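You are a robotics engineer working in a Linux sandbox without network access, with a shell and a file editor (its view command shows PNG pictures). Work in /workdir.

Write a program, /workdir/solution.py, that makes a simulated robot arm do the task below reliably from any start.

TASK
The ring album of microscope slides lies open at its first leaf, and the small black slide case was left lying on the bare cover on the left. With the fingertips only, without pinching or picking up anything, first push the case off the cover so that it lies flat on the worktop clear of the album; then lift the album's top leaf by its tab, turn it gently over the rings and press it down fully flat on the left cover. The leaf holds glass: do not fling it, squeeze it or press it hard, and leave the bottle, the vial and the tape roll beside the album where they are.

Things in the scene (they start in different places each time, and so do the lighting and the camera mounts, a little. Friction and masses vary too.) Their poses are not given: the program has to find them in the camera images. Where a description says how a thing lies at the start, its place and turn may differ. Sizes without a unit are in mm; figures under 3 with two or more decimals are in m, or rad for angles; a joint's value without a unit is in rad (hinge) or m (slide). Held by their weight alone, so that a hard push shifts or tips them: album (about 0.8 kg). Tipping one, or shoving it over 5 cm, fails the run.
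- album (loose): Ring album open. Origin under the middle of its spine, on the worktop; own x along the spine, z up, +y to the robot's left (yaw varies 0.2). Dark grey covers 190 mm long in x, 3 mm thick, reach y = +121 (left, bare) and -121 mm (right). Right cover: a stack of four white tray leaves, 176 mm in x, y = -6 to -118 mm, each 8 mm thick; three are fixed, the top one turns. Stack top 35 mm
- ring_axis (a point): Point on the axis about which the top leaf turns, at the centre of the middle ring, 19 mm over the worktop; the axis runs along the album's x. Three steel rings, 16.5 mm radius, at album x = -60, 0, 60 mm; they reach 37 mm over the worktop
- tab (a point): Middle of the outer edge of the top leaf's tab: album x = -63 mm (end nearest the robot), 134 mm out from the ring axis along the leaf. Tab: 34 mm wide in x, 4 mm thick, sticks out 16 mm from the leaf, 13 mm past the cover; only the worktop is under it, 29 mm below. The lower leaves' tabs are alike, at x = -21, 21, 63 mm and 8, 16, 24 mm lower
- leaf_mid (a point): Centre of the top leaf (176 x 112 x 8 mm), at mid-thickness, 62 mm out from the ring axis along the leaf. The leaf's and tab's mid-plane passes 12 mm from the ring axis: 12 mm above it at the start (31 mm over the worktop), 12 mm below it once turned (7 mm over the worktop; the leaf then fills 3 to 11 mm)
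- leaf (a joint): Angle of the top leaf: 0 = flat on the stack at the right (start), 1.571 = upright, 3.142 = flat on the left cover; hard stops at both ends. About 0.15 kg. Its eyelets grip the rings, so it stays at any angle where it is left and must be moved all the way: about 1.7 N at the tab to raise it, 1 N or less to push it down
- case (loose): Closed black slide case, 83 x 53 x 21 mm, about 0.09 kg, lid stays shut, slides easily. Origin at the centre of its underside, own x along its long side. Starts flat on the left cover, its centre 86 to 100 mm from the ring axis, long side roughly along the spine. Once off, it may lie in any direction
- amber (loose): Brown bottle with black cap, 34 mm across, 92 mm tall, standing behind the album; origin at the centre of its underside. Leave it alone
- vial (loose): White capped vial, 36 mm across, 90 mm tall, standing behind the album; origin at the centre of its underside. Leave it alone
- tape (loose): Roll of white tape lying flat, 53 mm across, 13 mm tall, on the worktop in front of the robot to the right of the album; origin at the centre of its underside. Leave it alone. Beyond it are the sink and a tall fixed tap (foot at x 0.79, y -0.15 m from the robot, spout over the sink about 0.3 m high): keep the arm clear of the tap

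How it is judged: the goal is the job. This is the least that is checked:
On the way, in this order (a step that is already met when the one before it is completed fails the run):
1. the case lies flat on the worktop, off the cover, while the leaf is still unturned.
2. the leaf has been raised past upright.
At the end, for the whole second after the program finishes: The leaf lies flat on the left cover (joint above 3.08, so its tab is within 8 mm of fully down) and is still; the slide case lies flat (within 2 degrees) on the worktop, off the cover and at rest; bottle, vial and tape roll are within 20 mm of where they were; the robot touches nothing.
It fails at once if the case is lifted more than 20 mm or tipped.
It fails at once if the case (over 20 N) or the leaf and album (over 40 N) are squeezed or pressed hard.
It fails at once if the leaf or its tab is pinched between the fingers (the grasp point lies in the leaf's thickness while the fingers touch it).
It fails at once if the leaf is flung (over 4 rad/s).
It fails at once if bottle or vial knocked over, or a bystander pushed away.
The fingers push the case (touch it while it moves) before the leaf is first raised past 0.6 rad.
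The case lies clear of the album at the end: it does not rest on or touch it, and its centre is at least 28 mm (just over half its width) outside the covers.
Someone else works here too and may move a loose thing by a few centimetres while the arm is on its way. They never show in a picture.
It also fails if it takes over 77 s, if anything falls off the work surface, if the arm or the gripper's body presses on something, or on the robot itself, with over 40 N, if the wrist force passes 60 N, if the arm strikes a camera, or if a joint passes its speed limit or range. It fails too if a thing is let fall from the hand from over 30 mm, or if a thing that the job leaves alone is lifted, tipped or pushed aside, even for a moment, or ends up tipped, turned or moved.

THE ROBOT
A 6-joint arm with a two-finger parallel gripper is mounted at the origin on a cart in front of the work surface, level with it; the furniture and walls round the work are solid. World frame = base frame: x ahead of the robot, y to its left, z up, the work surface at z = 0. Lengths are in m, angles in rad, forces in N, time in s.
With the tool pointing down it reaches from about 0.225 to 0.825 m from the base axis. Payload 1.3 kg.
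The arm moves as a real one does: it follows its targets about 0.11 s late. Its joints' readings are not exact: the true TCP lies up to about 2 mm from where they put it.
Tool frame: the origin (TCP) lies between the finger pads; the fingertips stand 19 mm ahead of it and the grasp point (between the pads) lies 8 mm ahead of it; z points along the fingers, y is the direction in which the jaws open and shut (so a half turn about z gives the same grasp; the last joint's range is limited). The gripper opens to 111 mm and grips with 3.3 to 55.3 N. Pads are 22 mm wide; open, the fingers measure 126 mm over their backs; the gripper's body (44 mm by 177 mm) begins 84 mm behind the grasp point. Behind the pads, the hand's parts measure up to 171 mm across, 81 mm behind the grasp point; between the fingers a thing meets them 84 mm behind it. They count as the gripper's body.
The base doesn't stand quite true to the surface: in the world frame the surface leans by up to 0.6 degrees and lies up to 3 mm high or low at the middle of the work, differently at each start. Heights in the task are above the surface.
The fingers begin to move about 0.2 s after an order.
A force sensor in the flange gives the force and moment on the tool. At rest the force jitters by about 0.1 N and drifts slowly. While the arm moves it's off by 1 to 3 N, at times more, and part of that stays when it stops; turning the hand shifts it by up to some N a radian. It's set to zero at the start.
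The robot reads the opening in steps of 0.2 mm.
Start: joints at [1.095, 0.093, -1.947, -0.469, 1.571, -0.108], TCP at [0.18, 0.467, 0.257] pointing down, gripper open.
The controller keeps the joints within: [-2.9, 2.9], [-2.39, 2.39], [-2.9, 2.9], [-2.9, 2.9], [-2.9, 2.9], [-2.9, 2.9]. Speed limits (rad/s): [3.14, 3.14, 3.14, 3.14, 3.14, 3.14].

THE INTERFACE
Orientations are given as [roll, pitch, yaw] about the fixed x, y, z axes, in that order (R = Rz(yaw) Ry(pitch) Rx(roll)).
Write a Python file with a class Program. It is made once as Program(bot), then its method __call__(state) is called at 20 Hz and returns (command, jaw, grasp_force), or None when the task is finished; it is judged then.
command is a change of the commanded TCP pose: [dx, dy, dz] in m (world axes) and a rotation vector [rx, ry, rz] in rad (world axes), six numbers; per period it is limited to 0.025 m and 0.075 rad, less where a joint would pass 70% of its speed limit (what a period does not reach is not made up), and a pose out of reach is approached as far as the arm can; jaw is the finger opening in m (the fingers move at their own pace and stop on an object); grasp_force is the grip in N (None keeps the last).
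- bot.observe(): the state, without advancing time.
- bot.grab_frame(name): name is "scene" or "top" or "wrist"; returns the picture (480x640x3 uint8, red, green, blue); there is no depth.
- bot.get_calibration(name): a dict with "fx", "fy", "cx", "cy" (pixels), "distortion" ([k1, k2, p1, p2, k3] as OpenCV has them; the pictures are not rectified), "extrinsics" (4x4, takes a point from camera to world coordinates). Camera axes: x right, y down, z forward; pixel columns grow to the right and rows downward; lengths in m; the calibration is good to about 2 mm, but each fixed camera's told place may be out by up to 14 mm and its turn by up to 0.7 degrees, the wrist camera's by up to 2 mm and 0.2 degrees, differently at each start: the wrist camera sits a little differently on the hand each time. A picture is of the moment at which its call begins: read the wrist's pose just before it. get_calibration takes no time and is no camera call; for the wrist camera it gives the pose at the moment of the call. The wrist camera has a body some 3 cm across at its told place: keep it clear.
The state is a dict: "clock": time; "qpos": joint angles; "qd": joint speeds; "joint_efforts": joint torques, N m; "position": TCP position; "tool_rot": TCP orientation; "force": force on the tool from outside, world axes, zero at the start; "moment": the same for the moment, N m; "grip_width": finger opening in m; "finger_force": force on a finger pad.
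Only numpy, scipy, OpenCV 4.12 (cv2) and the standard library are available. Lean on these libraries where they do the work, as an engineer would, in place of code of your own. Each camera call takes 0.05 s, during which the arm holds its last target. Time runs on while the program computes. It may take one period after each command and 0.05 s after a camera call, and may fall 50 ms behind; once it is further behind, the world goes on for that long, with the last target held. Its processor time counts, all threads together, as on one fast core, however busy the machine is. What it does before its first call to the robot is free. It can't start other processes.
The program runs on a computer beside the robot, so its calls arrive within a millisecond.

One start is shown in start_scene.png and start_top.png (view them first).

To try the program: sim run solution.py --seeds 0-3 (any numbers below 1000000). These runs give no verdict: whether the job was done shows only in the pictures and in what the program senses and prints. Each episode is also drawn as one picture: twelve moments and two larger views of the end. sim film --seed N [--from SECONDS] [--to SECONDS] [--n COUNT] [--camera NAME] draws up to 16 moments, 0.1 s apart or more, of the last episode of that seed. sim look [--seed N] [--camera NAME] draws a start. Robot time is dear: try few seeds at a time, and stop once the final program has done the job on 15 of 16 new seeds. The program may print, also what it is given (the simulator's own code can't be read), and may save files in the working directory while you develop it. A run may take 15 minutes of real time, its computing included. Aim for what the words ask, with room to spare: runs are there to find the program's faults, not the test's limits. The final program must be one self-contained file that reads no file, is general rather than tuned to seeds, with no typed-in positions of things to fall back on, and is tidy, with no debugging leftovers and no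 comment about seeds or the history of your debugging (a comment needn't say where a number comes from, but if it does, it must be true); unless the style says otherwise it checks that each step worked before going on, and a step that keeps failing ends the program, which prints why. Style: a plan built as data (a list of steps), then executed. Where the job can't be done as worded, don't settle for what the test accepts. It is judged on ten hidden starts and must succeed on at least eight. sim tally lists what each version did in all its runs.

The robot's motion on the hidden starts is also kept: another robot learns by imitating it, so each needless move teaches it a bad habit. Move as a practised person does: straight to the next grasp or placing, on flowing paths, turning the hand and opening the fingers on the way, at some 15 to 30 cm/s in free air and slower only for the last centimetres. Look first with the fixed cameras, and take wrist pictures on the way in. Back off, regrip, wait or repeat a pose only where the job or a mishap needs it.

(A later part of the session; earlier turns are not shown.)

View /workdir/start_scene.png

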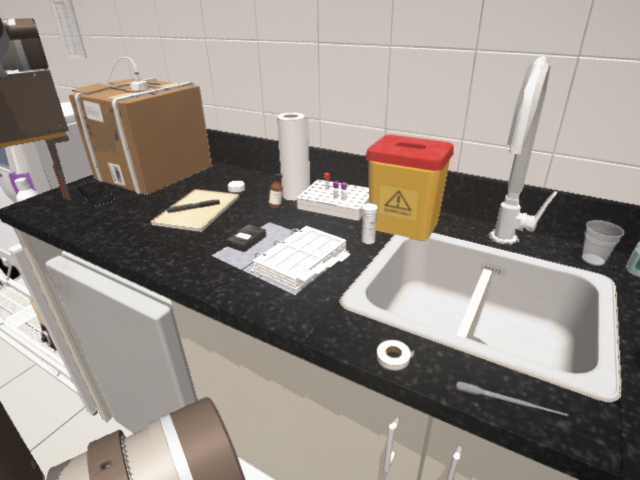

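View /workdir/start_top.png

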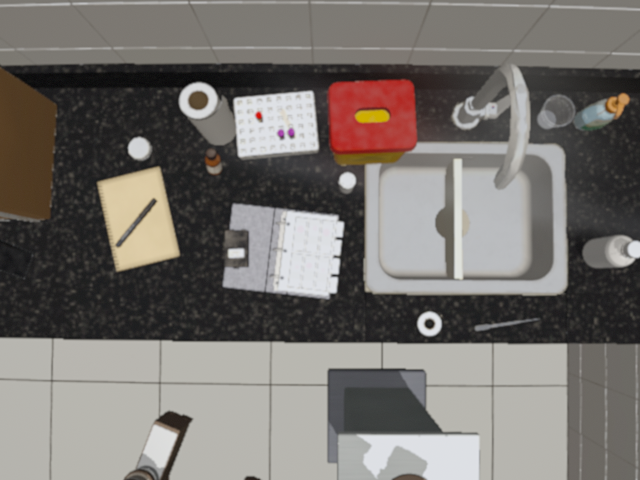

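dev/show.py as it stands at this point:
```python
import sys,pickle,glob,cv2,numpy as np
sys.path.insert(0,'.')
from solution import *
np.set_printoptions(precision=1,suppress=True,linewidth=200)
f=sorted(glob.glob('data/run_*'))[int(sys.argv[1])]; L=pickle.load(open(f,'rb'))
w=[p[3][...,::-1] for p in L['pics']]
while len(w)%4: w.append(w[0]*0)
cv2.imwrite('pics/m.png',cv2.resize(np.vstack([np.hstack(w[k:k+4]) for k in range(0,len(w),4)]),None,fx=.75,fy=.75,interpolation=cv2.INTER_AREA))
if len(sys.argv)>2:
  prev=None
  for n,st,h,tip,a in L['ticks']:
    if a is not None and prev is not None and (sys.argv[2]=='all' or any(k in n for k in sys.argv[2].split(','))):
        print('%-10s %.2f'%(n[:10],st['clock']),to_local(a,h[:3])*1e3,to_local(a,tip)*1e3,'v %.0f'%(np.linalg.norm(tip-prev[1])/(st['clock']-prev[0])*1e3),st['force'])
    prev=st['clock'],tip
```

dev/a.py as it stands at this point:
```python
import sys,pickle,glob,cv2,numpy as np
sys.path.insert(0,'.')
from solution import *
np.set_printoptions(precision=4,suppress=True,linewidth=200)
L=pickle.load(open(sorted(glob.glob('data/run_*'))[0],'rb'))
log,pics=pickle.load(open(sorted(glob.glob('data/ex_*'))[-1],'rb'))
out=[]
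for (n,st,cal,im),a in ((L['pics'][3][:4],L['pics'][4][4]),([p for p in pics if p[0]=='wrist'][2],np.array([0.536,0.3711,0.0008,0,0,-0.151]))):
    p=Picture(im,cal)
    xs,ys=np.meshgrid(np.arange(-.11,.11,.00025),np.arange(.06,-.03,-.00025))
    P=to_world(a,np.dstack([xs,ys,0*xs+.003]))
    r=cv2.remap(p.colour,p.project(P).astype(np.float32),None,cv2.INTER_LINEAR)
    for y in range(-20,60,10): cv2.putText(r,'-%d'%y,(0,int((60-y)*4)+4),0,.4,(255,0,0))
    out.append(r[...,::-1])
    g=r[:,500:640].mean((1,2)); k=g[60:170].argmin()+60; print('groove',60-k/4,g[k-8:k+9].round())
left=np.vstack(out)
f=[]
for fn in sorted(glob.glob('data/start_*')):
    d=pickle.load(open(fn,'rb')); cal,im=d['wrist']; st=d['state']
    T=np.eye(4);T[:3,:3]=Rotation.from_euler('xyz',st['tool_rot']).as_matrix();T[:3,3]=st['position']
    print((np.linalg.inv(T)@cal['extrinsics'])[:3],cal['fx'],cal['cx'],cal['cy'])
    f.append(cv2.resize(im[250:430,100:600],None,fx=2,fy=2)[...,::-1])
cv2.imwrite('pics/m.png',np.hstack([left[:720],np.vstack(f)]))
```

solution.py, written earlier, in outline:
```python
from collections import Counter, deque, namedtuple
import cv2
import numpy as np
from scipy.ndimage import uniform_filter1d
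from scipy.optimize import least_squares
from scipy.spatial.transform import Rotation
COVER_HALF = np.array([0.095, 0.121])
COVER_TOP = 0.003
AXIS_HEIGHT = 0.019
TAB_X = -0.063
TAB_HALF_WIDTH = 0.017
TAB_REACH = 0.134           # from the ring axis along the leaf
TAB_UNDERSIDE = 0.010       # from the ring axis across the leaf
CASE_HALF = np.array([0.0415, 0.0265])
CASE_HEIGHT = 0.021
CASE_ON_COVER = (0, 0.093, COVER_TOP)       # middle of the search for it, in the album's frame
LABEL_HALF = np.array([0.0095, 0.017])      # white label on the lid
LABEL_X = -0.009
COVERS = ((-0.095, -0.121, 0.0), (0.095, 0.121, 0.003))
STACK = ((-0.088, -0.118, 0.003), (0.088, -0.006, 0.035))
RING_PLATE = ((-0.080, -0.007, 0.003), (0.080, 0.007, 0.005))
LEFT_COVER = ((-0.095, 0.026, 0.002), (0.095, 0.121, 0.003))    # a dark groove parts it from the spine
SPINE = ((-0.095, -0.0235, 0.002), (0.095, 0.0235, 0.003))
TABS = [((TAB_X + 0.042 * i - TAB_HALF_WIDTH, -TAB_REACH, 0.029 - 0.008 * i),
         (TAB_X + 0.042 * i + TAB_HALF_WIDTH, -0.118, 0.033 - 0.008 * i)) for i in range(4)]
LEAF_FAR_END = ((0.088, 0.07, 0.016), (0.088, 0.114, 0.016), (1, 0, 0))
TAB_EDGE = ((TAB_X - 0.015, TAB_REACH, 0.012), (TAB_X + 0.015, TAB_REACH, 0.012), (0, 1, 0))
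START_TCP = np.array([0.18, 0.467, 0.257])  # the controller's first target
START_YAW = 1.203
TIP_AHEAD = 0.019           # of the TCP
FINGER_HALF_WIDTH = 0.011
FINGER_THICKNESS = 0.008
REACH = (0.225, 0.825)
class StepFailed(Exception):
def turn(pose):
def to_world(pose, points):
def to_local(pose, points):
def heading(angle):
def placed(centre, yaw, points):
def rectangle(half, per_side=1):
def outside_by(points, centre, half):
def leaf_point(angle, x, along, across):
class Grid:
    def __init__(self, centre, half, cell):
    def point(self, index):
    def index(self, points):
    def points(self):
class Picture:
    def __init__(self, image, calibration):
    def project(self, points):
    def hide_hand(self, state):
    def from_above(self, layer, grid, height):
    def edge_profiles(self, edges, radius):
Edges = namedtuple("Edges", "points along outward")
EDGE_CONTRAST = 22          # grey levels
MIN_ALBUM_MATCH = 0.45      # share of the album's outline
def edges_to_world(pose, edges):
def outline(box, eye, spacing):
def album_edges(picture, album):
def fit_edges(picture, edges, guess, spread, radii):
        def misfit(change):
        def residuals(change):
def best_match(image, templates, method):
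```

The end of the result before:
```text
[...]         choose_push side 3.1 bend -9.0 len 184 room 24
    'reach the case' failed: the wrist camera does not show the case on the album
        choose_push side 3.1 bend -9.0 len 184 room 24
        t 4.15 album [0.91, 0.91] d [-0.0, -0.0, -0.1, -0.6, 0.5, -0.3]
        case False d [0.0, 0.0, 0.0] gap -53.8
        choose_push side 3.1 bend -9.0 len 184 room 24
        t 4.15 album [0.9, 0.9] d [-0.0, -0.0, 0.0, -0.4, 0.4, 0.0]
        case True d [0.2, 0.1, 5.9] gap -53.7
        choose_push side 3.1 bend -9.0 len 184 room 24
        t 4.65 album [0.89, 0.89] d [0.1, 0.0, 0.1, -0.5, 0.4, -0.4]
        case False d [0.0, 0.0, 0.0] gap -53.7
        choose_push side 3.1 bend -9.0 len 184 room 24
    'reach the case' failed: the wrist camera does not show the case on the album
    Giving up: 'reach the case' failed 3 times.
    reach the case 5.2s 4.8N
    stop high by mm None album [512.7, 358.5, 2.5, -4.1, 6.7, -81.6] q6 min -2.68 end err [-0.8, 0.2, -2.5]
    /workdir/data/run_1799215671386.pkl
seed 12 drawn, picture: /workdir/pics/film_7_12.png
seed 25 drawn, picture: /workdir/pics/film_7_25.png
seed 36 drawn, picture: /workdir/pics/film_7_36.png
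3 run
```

```bash
cd /workdir; python3 dev/show.py 1; cp pics/m.png pics/m36.png; python3 dev/show.py 2 lift,turn | head -90; cp pics/m.png pics/m25.png; python3 dev/show.py 3 lift,press | head -48
```

View /workdir/pics/m.png

View /workdir/pics/m25.png

```text
lift the t 5.53 [ -63.2 -157.7   38.7] [ -59.6 -157.6   59.8] v 110 [-0.1 -0.1 -0. ]
lift the t 5.62 [ -63.2 -156.7   34.7] [ -61.6 -161.3   49.2] v 114 [-2.6 -0.2 -0.4]
lift the t 5.67 [ -63.1 -155.4   31.2] [ -60.  -160.8   46.5] v 64 [1.9 0.8 1.9]
lift the t 5.72 [ -63.  -153.9   28.1] [ -62.1 -160.4   40.5] v 129 [-0.8 -0.1 -0.7]
lift the t 5.78 [ -63.  -152.5   25.3] [ -61.4 -159.9   36.6] v 80 [-0.3  0.2  0.1]
lift the t 5.83 [ -63.  -151.    22.8] [ -60.4 -159.1   33.6] v 64 [-0.5  0.4  0.7]
lift the t 5.88 [ -63.  -149.3   20.7] [ -60.3 -158.8   29.9] v 75 [-1.1  0.4 -0. ]
lift the t 5.92 [ -63.  -147.6   19. ] [ -59.4 -157.7   27.6] v 55 [-0.6  0.9  0.1]
lift the t 5.97 [ -63.  -145.7   17.7] [ -59.2 -156.4   25.1] v 56 [-0.   0.2  0.4]
lift the t 6.03 [ -63.  -143.8   16.9] [ -59.3 -154.9   22.8] v 54 [-0.6  0.6 -0.1]
lift the t 6.08 [ -63.  -142.1   16.5] [ -59.1 -153.1   21.2] v 47 [-0.7  0.8 -0.4]
lift the t 6.12 [ -63.  -140.4   16.2] [ -59.1 -151.1   20.2] v 46 [-0.8  0.3 -0.2]
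lift the t 6.17 [ -63.  -138.9   16.1] [ -59.5 -148.6   19.2] v 54 [0.1 0.5 0.2]
lift the t 6.22 [ -63.  -137.5   16. ] [ -60.2 -146.2   18.4] v 54 [-0.4  0.7  0.5]
lift the t 6.28 [ -63.  -136.3   16. ] [ -60.8 -143.8   17.8] v 50 [-0.1  0.3  0.1]
lift the t 6.33 [ -63.  -135.1   16. ] [ -61.4 -141.7   17.4] v 45 [-0.5  0.9 -0.2]
lift the t 6.38 [ -63. -134.   16.] [ -61.8 -139.7   17.1] v 40 [-0.   0.  -0.5]
lift the t 6.42 [ -63.  -133.2   17.2] [ -62.2 -138.    16.9] v 36 [-0.1  0.3 -0.2]
lift the t 6.47 [ -63.  -133.1   19.8] [ -62.5 -136.4   16.7] v 32 [-0.3 -0.   0.1]
lift the t 6.53 [ -63.  -132.8   23. ] [ -63.  -135.1   17. ] v 28 [-0.2 -0.4 -0.4]
lift the t 6.58 [ -63.  -132.4   26.8] [ -63.4 -134.1   17.2] v 23 [ 0.1  0.3 -0.7]
lift the t 6.62 [ -63.  -131.7   31.3] [ -64.3 -133.7   18.2] v 28 [ 0.2 -0.1 -1.6]
lift the t 6.67 [ -63.  -130.6   37. ] [ -64.5 -133.6   20.7] v 50 [ 0.3 -0.6 -1.9]
lift the t 6.72 [ -63.  -129.    43.8] [ -64.5 -133.1   24.6] v 79 [-0.2 -0.3 -1.5]
lift the t 6.78 [ -63.  -126.5   51.9] [ -64.5 -132.4   29.5] v 100 [-1.2  0.2 -2.1]
lift the t 6.83 [ -63.  -123.4   59.8] [ -64.5 -131.3   35.3] v 117 [-1.1 -0.9 -2.2]
lift the t 6.88 [ -63.  -119.9   67.5] [ -64.5 -129.7   42.1] v 141 [-0.6 -0.7 -2. ]
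lift the t 6.92 [ -63.  -115.8   75. ] [ -64.4 -127.4   49.7] v 157 [-1.8 -1.2 -1.1]
lift the t 6.97 [ -63.  -111.9   81.2] [ -64.3 -124.5   57.4] v 166 [-1.2 -1.  -0.8]
lift the t 7.03 [ -63.  -108.7   85.8] [ -64.2 -120.8   65.2] v 172 [-1.3 -1.8 -1.1]
lift the t 7.08 [ -63.  -101.8   94.7] [ -64.1 -117.    72.4] v 163 [-1.4 -1.2 -1.2]
turn the l 7.12 [-63.  -93.9 103.2] [ -64.1 -113.4   78.3] v 138 [-1.  -1.7 -2. ]
turn the l 7.22 [-63.  -88.3 108.4] [ -64.3 -103.3   90.7] v 160 [ 1.7 -0.8  0.6]
turn the l 7.28 [-63.  -82.3 113.3] [ -65.4 -100.6   93.8] v 85 [-0.9 -1.2 -3.1]
turn the l 7.33 [-63.  -76.1 117.8] [-65.2 -94.7 100.1] v 175 [ 0.7 -0.3 -0.1]
turn the l 7.38 [-63.  -69.6 121.9] [-65.6 -88.6 105.7] v 165 [ 0.2 -1.5 -1.4]
turn the l 7.42 [-63.  -62.8 125.6] [-66.9 -83.  109.5] v 137 [-1.  -2.  -1.1]
turn the l 7.47 [-63.  -55.9 128.9] [-67.8 -76.5 113.4] v 154 [-1.1 -0.6 -0.8]
turn the l 7.53 [-63.  -48.7 131.8] [-67.9 -70.1 117.5] v 151 [-0.9 -1.  -0.5]
turn the l 7.58 [-63.  -41.4 134.2] [-67.7 -63.3 121.4] v 156 [-0.4 -1.   0. ]
turn the l 7.62 [-63.  -34.  136.1] [-67.5 -56.4 124.8] v 155 [-0.4 -1.8 -0.8]
turn the l 7.67 [-63.  -26.4 137.6] [-67.3 -49.4 127.7] v 152 [ 0.5 -1.2 -0.8]
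turn the l 7.72 [-63.  -18.8 138.6] [-67.2 -42.2 130.2] v 152 [ 0.1 -1.3  0.2]
turn the l 7.78 [-63.  -11.2 139.2] [-67.  -34.8 132.1] v 152 [-0.6 -1.7  0.2]
turn the l 7.83 [-63.   -3.5 139.2] [-67.  -27.4 133.6] v 151 [-0.2 -1.6  0.1]
turn the l 7.88 [-63.    4.2 138.8] [-66.8 -20.2 135.3] v 149 [ 0.4 -2.   0.3]
turn the l 7.92 [-63.   11.8 138. ] [-66.6 -12.9 136.7] v 148 [ 0.7 -1.8 -0.1]
turn the l 7.97 [-63.   19.4 136.6] [-66.7  -5.1 137.7] v 157 [ 0.8 -1.1 -0.8]
turn the l 8.03 [-63.   26.9 134.8] [-66.5   2.5 137.9] v 153 [ 1.1 -1.5  1.1]
turn the l 8.07 [-63.   34.2 132.5] [-66.3  10.3 137.5] v 155 [ 1.7 -1.3  0.5]
turn the l 8.12 [-63.   41.4 129.8] [-66.3  18.  136.6] v 156 [ 1.6 -1.1  1.1]
turn the l 8.18 [-63.   48.4 126.6] [-66.3  25.6 135. ] v 155 [ 0.7 -1.   1. ]
turn the l 8.22 [-63.   55.1 123. ] [-66.4  33.  132.9] v 154 [ 0.5 -1.1  1.6]
turn the l 8.28 [-63.   61.7 119. ] [-66.5  40.2 130.2] v 154 [ 1.1 -0.9  1.9]
turn the l 8.32 [-63.   68.  114.6] [-66.6  47.3 127. ] v 154 [1.  0.  1.6]
turn the l 8.38 [-63.   73.9 109.8] [-66.6  54.1 123.6] v 154 [ 0.8 -0.5  0.8]
turn the l 8.43 [-63.   79.6 104.6] [-66.3  60.8 120. ] v 152 [ 0.8 -0.4  2. ]
turn the l 8.47 [-63.   85.   99.1] [-66.   67.3 116. ] v 152 [ 0.9 -0.2  1.8]
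turn the l 8.53 [-63.   89.9  93.3] [-66.1  73.4 111.3] v 154 [0.8 0.2 1.3]
turn the l 8.57 [-63.   94.6  87.1] [-66.3  79.1 106.1] v 155 [1.5 1.  1.2]
turn the l 8.62 [-63.   98.8  80.7] [-66.5  84.4 100.3] v 156 [-0.6  1.2  1.4]
turn the l 8.68 [-63.  102.6  74.1] [-66.7  89.3  94.4] v 155 [0.5 0.9 1.8]
turn the l 8.72 [-63.  106.   67.2] [-66.8  93.9  88.1] v 154 [0.6 1.2 1.6]
turn the l 8.78 [-63.  108.9  60.1] [-66.9  98.   81.6] v 154 [0.1 0.6 1.5]
turn the l 8.82 [-63.  111.4  52.8] [-67.  101.8  74.9] v 154 [0.1 0.3 0.8]
turn the l 8.88 [-63.  113.3  46.1] [-67.  105.   67.9] v 155 [ 1.1 -0.5  1.1]
turn the l 8.93 [-63.  114.5  40.4] [-67.1 107.9  60.7] v 154 [1.  0.6 1.1]
turn the l 8.97 [-63.  115.4  35.5] [-67.2 110.2  53.7] v 148 [0.3 0.4 0.1]
turn the l 9.03 [-63.  116.   31.3] [-67.3 112.   47.2] v 135 [0.2 0.5 0.5]
turn the l 9.07 [-63.  116.3  27.8] [-67.1 113.3  41.2] v 121 [ 0.6 -0.5  0.2]
turn the l 9.12 [-63.  116.6  24.8] [-67.  114.2  35.9] v 108 [-0.3 -0.9  0.3]
turn the l 9.18 [-63.  116.7  22.3] [-66.6 115.2  31.8] v 86 [-0.7 -0.1  0.5]
turn the l 9.22 [-63.  116.8  20.1] [-66.1 116.   28.4] v 71 [-0.7 -0.3  0.5]
turn the l 9.28 [-63.  116.8  18.3] [-65.7 116.5  25.4] v 61 [-0.5 -0.2  0.2]
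turn the l 9.32 [-63.  116.8  16.8] [-65.4 116.9  22.8] v 53 [-0.2 -0.2  0.4]
turn the l 9.38 [-63.  116.8  15.7] [-65.1 117.1  20.7] v 44 [-0.3 -0.2  0.7]
turn the l 9.43 [-63.  116.8  14.3] [-64.9 117.2  18.9] v 36 [-0.6 -0.6  0.9]
turn the l 9.47 [-64.7 116.3  20.9] [-64.7 117.3  17.4] v 30 [-0.6  0.1  0.7]
turn the l 9.57 [-64.7 115.1  24.8] [-64.2 117.5  16.1] v 14 [-1.4 -0.4  1.9]
turn the l 9.62 [-64.8 113.6  30.3] [-64.4 117.3  16.2] v 6 [0.3 1.1 0.4]
turn the l 9.68 [-64.8 111.8  37.4] [-65.1 116.2  18. ] v 44 [-1.2  0.  -1.1]
turn the l 9.72 [-64.9 110.3  44.7] [-64.7 116.5  23.2] v 106 [-0.1  0.6 -0.2]
turn the l 9.78 [-64.9 109.1  52.1] [-64.9 115.9  29.8] v 133 [-0.4  0.2 -0.6]
turn the l 9.82 [-65.  108.3  59.6] [-65.4 115.   36.6] v 137 [-0.2 -0.2 -1.3]
turn the l 9.88 [-65.1 107.7  67.1] [-65.6 114.   44. ] v 149 [-0.7  0.4 -0.3]
turn the l 9.93 [-65.1 107.3  74.5] [-65.6 113.   51.6] v 153 [-0.  -0.3  0.1]
turn the l 9.97 [-65.2 106.9  82. ] [-65.8 111.8  58.9] v 148 [ 0.1 -0.3  0.1]
turn the l 10.03 [-65.2 106.7  89.5] [-66.6 110.7  65.8] v 141 [-0.  -0.  -0.5]
turn the l 10.07 [-65.3 106.6  97. ] [-67.8 109.6  72.3] v 136 [-0.3  0.5  0.4]
turn the l 10.12 [-65.4 106.4 104.5] [-68.9 108.6  78.9] v 134 [-0.1  0.4 -0.7]
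lift the t 8.57 [ -63.5 -157.2   34.6] [ -59.8 -160.4   57.8] v 91 [-1.  -0.  -0.7]
lift the t 8.68 [ -63.2 -155.7   31.2] [ -60.  -161.9   46.5] v 114 [-1.9  0.  -3.3]
lift the t 8.72 [ -63.1 -154.1   28.1] [ -59.1 -161.    45.1] v 39 [0.4 0.6 1.2]
lift the t 8.78 [ -63.  -152.5   25.4] [ -60.5 -159.9   39.1] v 124 [-1.1  0.9 -2.1]
lift the t 8.82 [ -63.  -151.    22.9] [ -60.4 -158.8   35.8] v 71 [-0.3  0.7 -0.7]
lift the t 8.88 [ -63.  -149.4   20.7] [ -59.4 -157.9   33. ] v 61 [-0.4  0.4 -0.6]
lift the t 8.93 [ -63.  -147.6   19. ] [ -58.8 -157.3   30. ] v 62 [-0.4  0.2 -1.1]
lift the t 8.97 [ -63.  -145.7   17.8] [ -58.5 -155.7   27.6] v 59 [ 0.2  0.2 -0.7]
lift the t 9.03 [ -63.  -143.9   17. ] [ -59.3 -153.2   25. ] v 74 [ 0.1  0.5 -0.7]
lift the t 9.07 [ -63.  -142.1   16.5] [ -59.8 -151.    22.6] v 67 [ 0.4  0.7 -0.7]
lift the t 9.12 [ -63.  -140.5   16.2] [ -60.5 -148.5   20.8] v 62 [ 0.2 -0.2 -1. ]
lift the t 9.18 [ -63.  -139.    16.1] [ -61.1 -146.1   19.4] v 57 [-0.2 -0.1 -0.9]
lift the t 9.22 [ -63.  -137.6   16. ] [ -61.7 -143.8   18.5] v 51 [-0.3 -0.1 -0.7]
lift the t 9.28 [ -63.  -136.3   16. ] [ -62.1 -141.7   18. ] v 44 [-0.1  0.5 -0.8]
lift the t 9.32 [ -63.  -135.2   16. ] [ -62.6 -139.8   17.6] v 40 [-0.2  0.5 -0.6]
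lift the t 9.38 [ -63.  -134.1   16. ] [ -62.8 -138.2   17.2] v 33 [-0.6  0.5 -1.1]
lift the t 9.43 [ -63.  -133.4   16.3] [ -63.  -136.8   17. ] v 29 [-0.7  0.2 -1.2]
lift the t 9.47 [ -63.  -133.2   18.3] [ -63.1 -135.5   16.8] v 25 [-0.1  0.5 -0.8]
lift the t 9.53 [ -63.  -133.    21.1] [ -63.2 -134.6   16.6] v 18 [-0.  -0.2 -1.1]
lift the t 9.57 [ -63.  -132.6   24.6] [ -63.3 -134.4   16.6] v 5 [ 0.  -0.8 -0.8]
lift the t 9.62 [ -63.  -132.1   28.8] [ -63.4 -134.3   16.5] v 4 [-0.  -0.3 -1.6]
lift the t 9.68 [ -63.  -131.3   33.8] [ -63.3 -134.2   17.6] v 22 [-1.4 -1.  -3.2]
lift the t 9.72 [ -63.  -129.9   39.9] [ -63.1 -133.8   21.1] v 71 [-1.4 -1.8 -3.2]
lift the t 9.78 [ -63.  -127.9   47.3] [ -63.  -133.1   26. ] v 99 [-1.  -0.7 -3.6]
lift the t 9.82 [ -63.  -125.2   55.4] [ -62.9 -132.    31.8] v 118 [-1.5 -0.8 -3.1]
lift the t 9.88 [ -63.  -121.9   63.2] [ -62.8 -130.5   38.5] v 137 [-1.8 -1.6 -2.7]
lift the t 9.93 [ -63.  -118.2   70.8] [ -62.7 -128.3   46.1] v 158 [-1.9 -1.3 -2.9]
lift the t 9.97 [ -63. -114.   78.] [ -62.6 -125.5   54.1] v 170 [-1.8 -1.  -2.3]
lift the t 10.03 [ -63.  -110.4   83.5] [ -62.6 -122.2   61.9] v 171 [-1.  -1.3 -1.7]
lift the t 10.07 [ -63.  -107.2   87.9] [ -62.9 -118.7   69.2] v 160 [ 0.9 -0.2 -2.3]
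lift the t 10.12 [ -63.  -100.1   96.7] [ -63.5 -115.2   75.5] v 146 [ 1.5  0.3 -2.9]
press the  12.53 [-63.  116.8  12.7] [-63.4 116.4  17.1] v 27 [-0.4  0.4 -0.4]
press the  12.62 [-63.  116.7  11.8] [-63.2 116.3  15. ] v 21 [-0.6  0.5 -0.4]
press the  12.68 [-63.  116.7  10.9] [-63.1 116.5  14.6] v 9 [-2.1 -0.8  1.6]
press the  12.72 [-63.  116.6  10. ] [-62.7 116.7  14.5] v 10 [-2.4 -1.3  3. ]
press the  12.78 [-63.  116.6   9.1] [-62.2 117.   14.5] v 12 [-2.6 -1.8  4.4]
press the  12.82 [-63.  116.5   8.2] [-61.8 117.3  14.4] v 11 [-2.8 -1.9  5.8]
press the  12.88 [-61.3 117.3  15.9] [-61.3 117.7  14.3] v 11 [-2.8 -2.2  7.2]
press the  12.93 [-61.3 116.4  19. ] [-61.  118.   14.3] v 8 [-3.2 -2.6  7.9]
press the  12.97 [-61.3 115.1  23.7] [-61.  118.   14.2] v 1 [-2.5 -2.6  7.8]
press the  13.03 [-61.3 113.5  30. ] [-61.3 117.6  14.6] v 10 [1.6 2.3 1.8]
press the  13.07 [-61.3 111.8  37.3] [-62.2 115.5  14.7] v 47 [-1.2  0.6 -1.1]
press the  13.12 [-61.3 110.5  44.7] [-62.7 114.2  17.9] v 69 [-1.6  1.5 -2.6]
press the  13.18 [-61.3 109.5  52.1] [-62.5 113.6  25.4] v 152 [-0.8  0.5 -1.5]
press the  13.22 [-61.3 108.7  59.6] [-61.9 112.9  34.6] v 184 [-0.4  0.1 -0.4]
press the  13.28 [-61.3 108.2  67.1] [-61.5 112.   43. ] v 170 [-0.1 -0.3 -1.1]
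press the  13.32 [-61.2 107.8  74.6] [-61.4 111.   50.6] v 153 [ 0.3  0.4 -1.2]
press the  13.38 [-61.2 107.5  82.1] [-61.5 110.2  58.1] v 150 [-0.4 -0.  -1.1]
Traceback (most recent call last):
  File "/workdir/dev/show.py", line 13, in <module>
    print('%-10s %.2f'%(n[:10],st['clock']),to_local(a,h[:3])*1e3,to_local(a,tip)*1e3,'v %.0f'%(np.linalg.norm(tip-prev[1])/(st['clock']-prev[0])*1e3),st['force'])
    ~~~~~^^^^^^^^^^^^^^^^^^^^^^^^^^^^^^^^^^^^^^^^^^^^^^^^^^^^^^^^^^^^^^^^^^^^^^^^^^^^^^^^^^^^^^^^^^^^^^^^^^^^^^^^^^^^^^^^^^^^^^^^^^^^^^^^^^^^^^^^^^^^^^^^^^^^^^^^^^
BrokenPipeError: [Errno 32] Broken pipe
```

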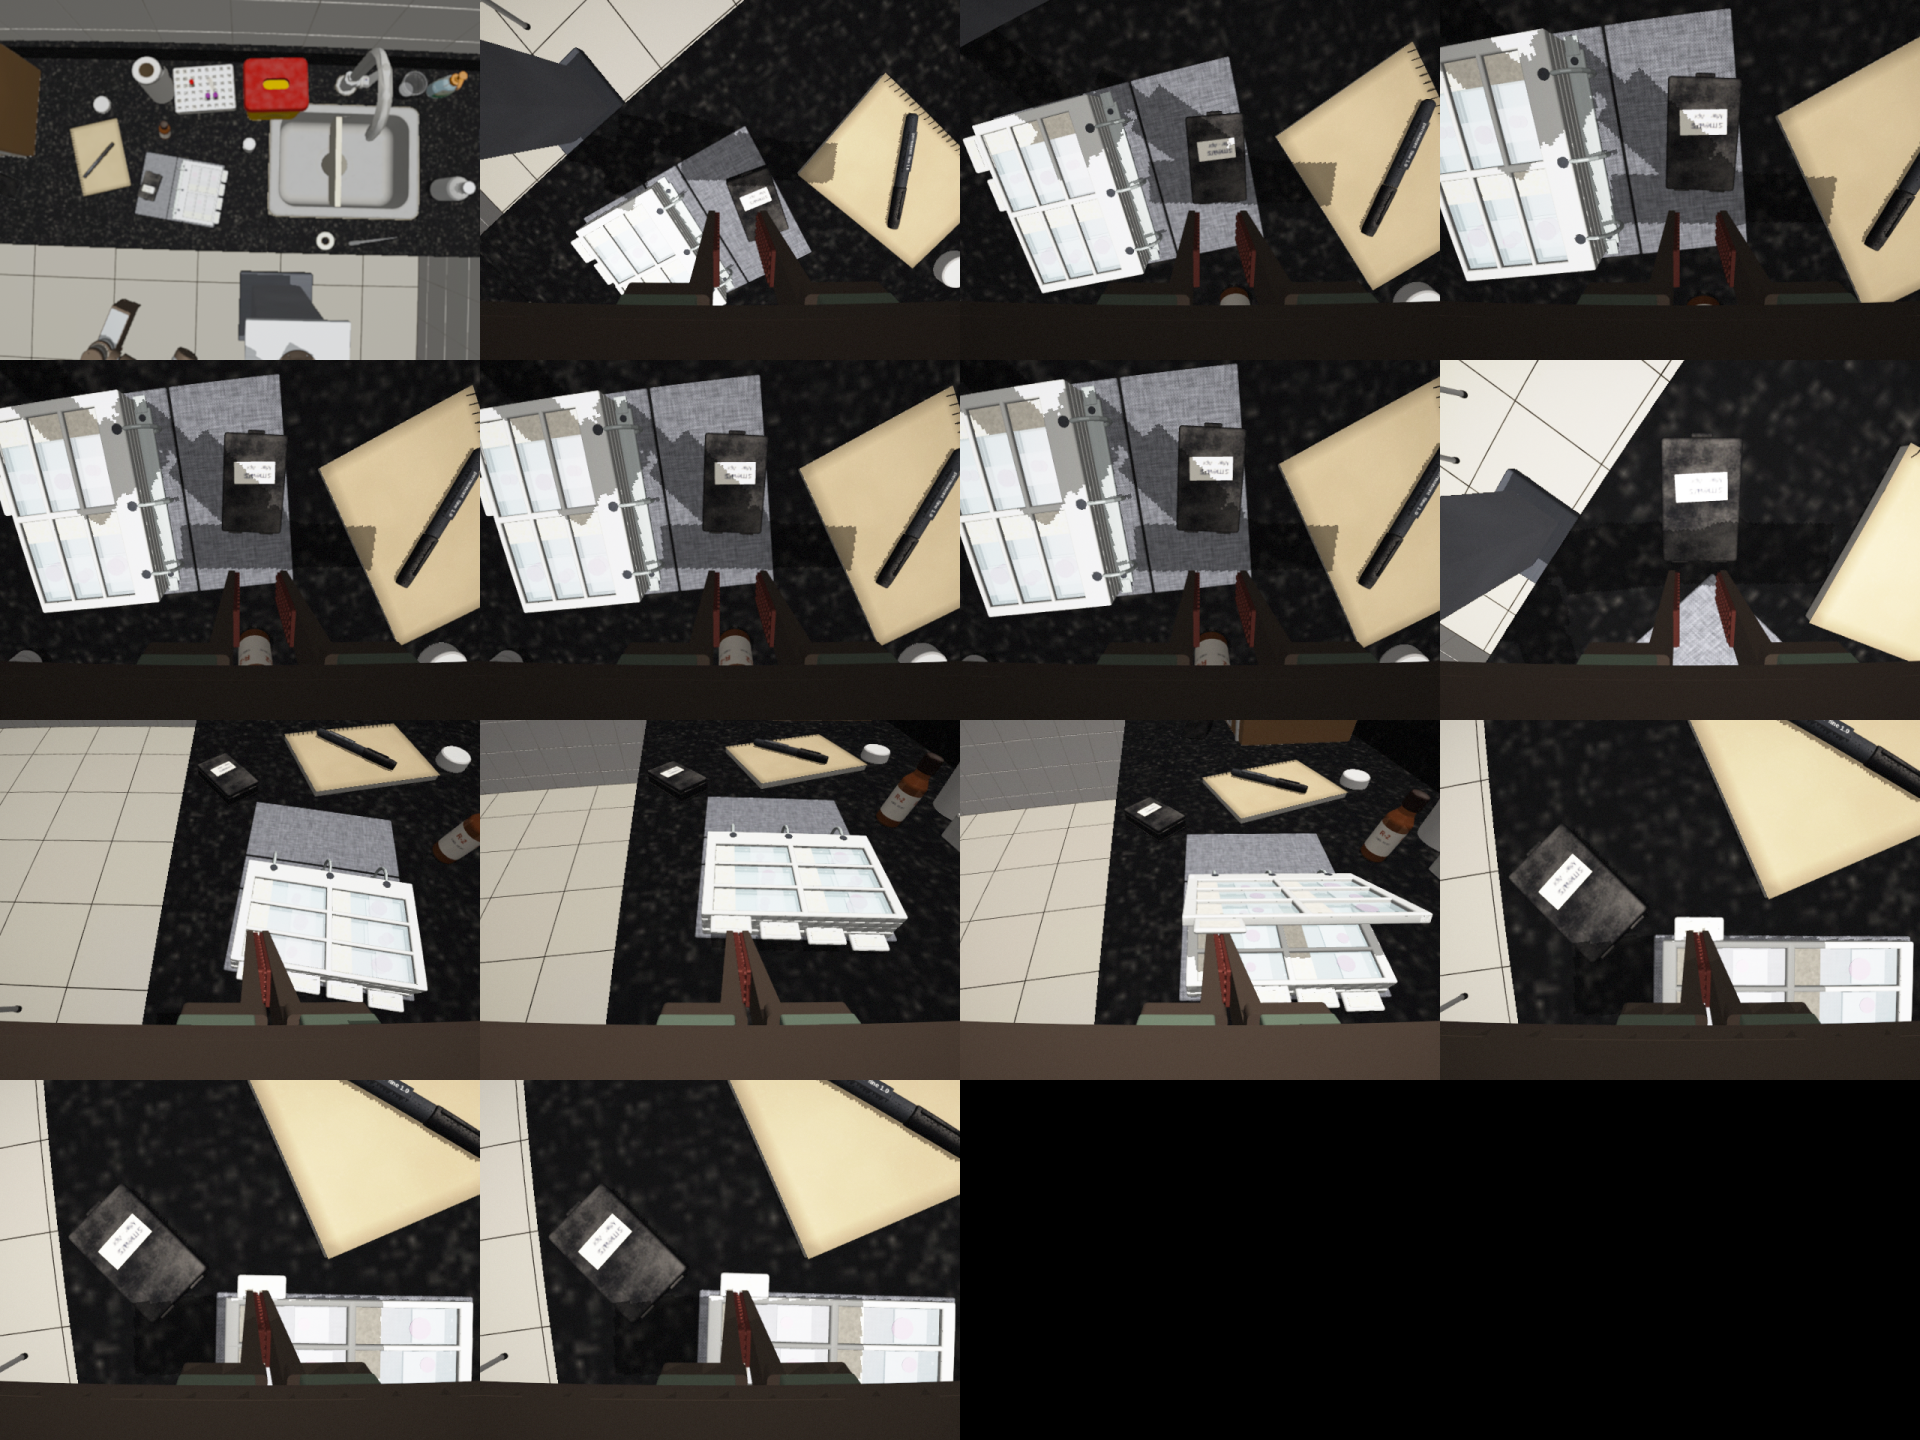

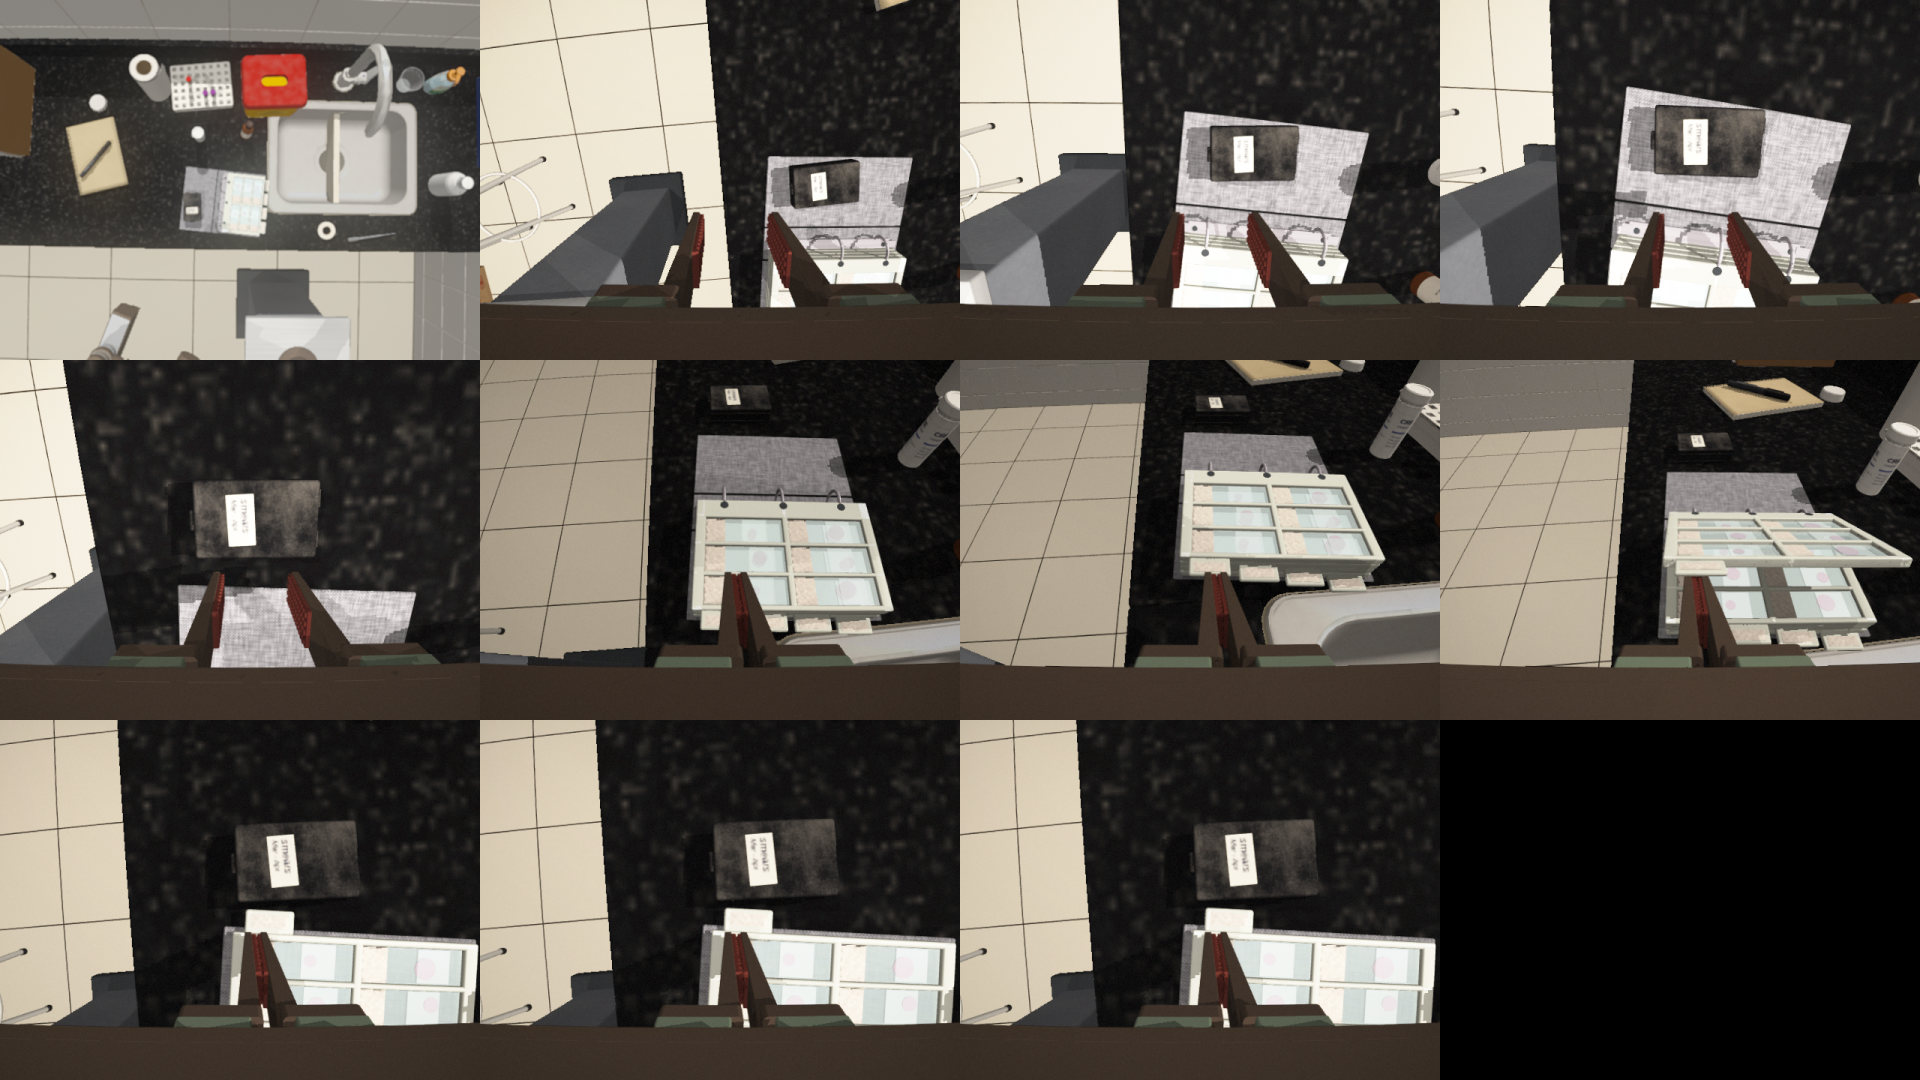

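```bash
cd /workdir; cat > dev/a.py <<'E'
import sys,pickle,glob,cv2,numpy as np
sys.path.insert(0,'.')
import solution as S
from solution import *
np.set_printoptions(precision=1,suppress=True,linewidth=200)
F=sorted(glob.glob('data/run_*'))
fe=S.fit_edges
def w(p,e,g,s,r):
    o=fe(p,e,g,s,r); print('      fit',round(o[1],2),(o[0]-g)[[0,1,5]]*1e3, 'alt',round(fe(p,e,g,s,(8,3,2))[1],2)); return o
S.fit_edges=w
for k in (1,3):
  L=pickle.load(open(F[k],'rb'))
  for n,st,cal,im,a in L['pics'][1:(9 if k==1 else 5)]:
    p=Picture(im,cal); p.hide_hand(st); a=L['ticks'][-1][4]
    find_case(p,np.r_[to_world(a,CASE_ON_COVER),a[3:]])
S.fit_edges=fe
for k,idx in ((0,(8,9)),(2,(8,9,10)),(3,(11,12,13))):
  L=pickle.load(open(F[k],'rb')); a=L['ticks'][-1][4]
  for i in idx:
    n,st,cal,im,_=L['pics'][i]; p=Picture(im,cal); p.hide_hand(st)
    e=Edges(*outline(((-.095,.026,0),(.095,.121,.003)),to_local(a,p.eye),.003))
    ys=np.arange(.1,.15,.0005)
    for x,z in ((-.075,.013),(-.093,.003)):
      g=cv2.remap(p.grey,p.project(to_world(a,np.c_[ys*0+x,ys,ys*0+z]))[None].astype(np.float32),None,1)[0]
      print(k,i,'edge y %.1f'%(1e3*ys[1+(g[:-2]-g[2:]).argmax()]),end='; ')
    print()
E
python3 dev/a.py; sim film --seed 25 --from 5.8 --to 9.6 --n 16 --camera top
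```

```text
      fit 1.0 [ 0.9  0.5 51.4] alt 1.0
      fit 1.0 [-0.4  0.8 52.4] alt 1.0
      fit 0.68 [ 0.2  1.  49.4] alt 0.68
      fit 0.68 [ 0.   1.1 50.5] alt 0.68
      fit 0.68 [-0.   1.1 57.7] alt 0.68
      fit 0.68 [ 0.   1.1 51.6] alt 0.68
      fit 0.69 [-0.   1.2 61.6] alt 0.68
      fit 0.68 [-0.1  1.1 54.6] alt 0.68
      fit 1.0 [ 0.2  0.3 44.3] alt 1.0
      fit 1.0 [ 0.2  1.1 45.5] alt 1.0
      fit 1.0 [ 0.3 -0.4 44.7] alt 1.0
      fit 1.0 [ 0.  -0.4 45.3] alt 1.0
0 8 edge y 133.0; 0 8 edge y 119.5; 
0 9 edge y 133.5; 0 9 edge y 120.5; 
2 8 edge y 125.5; 2 8 edge y 116.0; 
2 9 edge y 125.5; 2 9 edge y 142.0; 
2 10 edge y 126.0; 2 10 edge y 142.0; 
3 11 edge y 135.0; 3 11 edge y 122.0; 
3 12 edge y 136.5; 3 12 edge y 110.0; 
3 13 edge y 122.0; 3 13 edge y 105.0; 
picture: /workdir/pics/part_0_25.png
```

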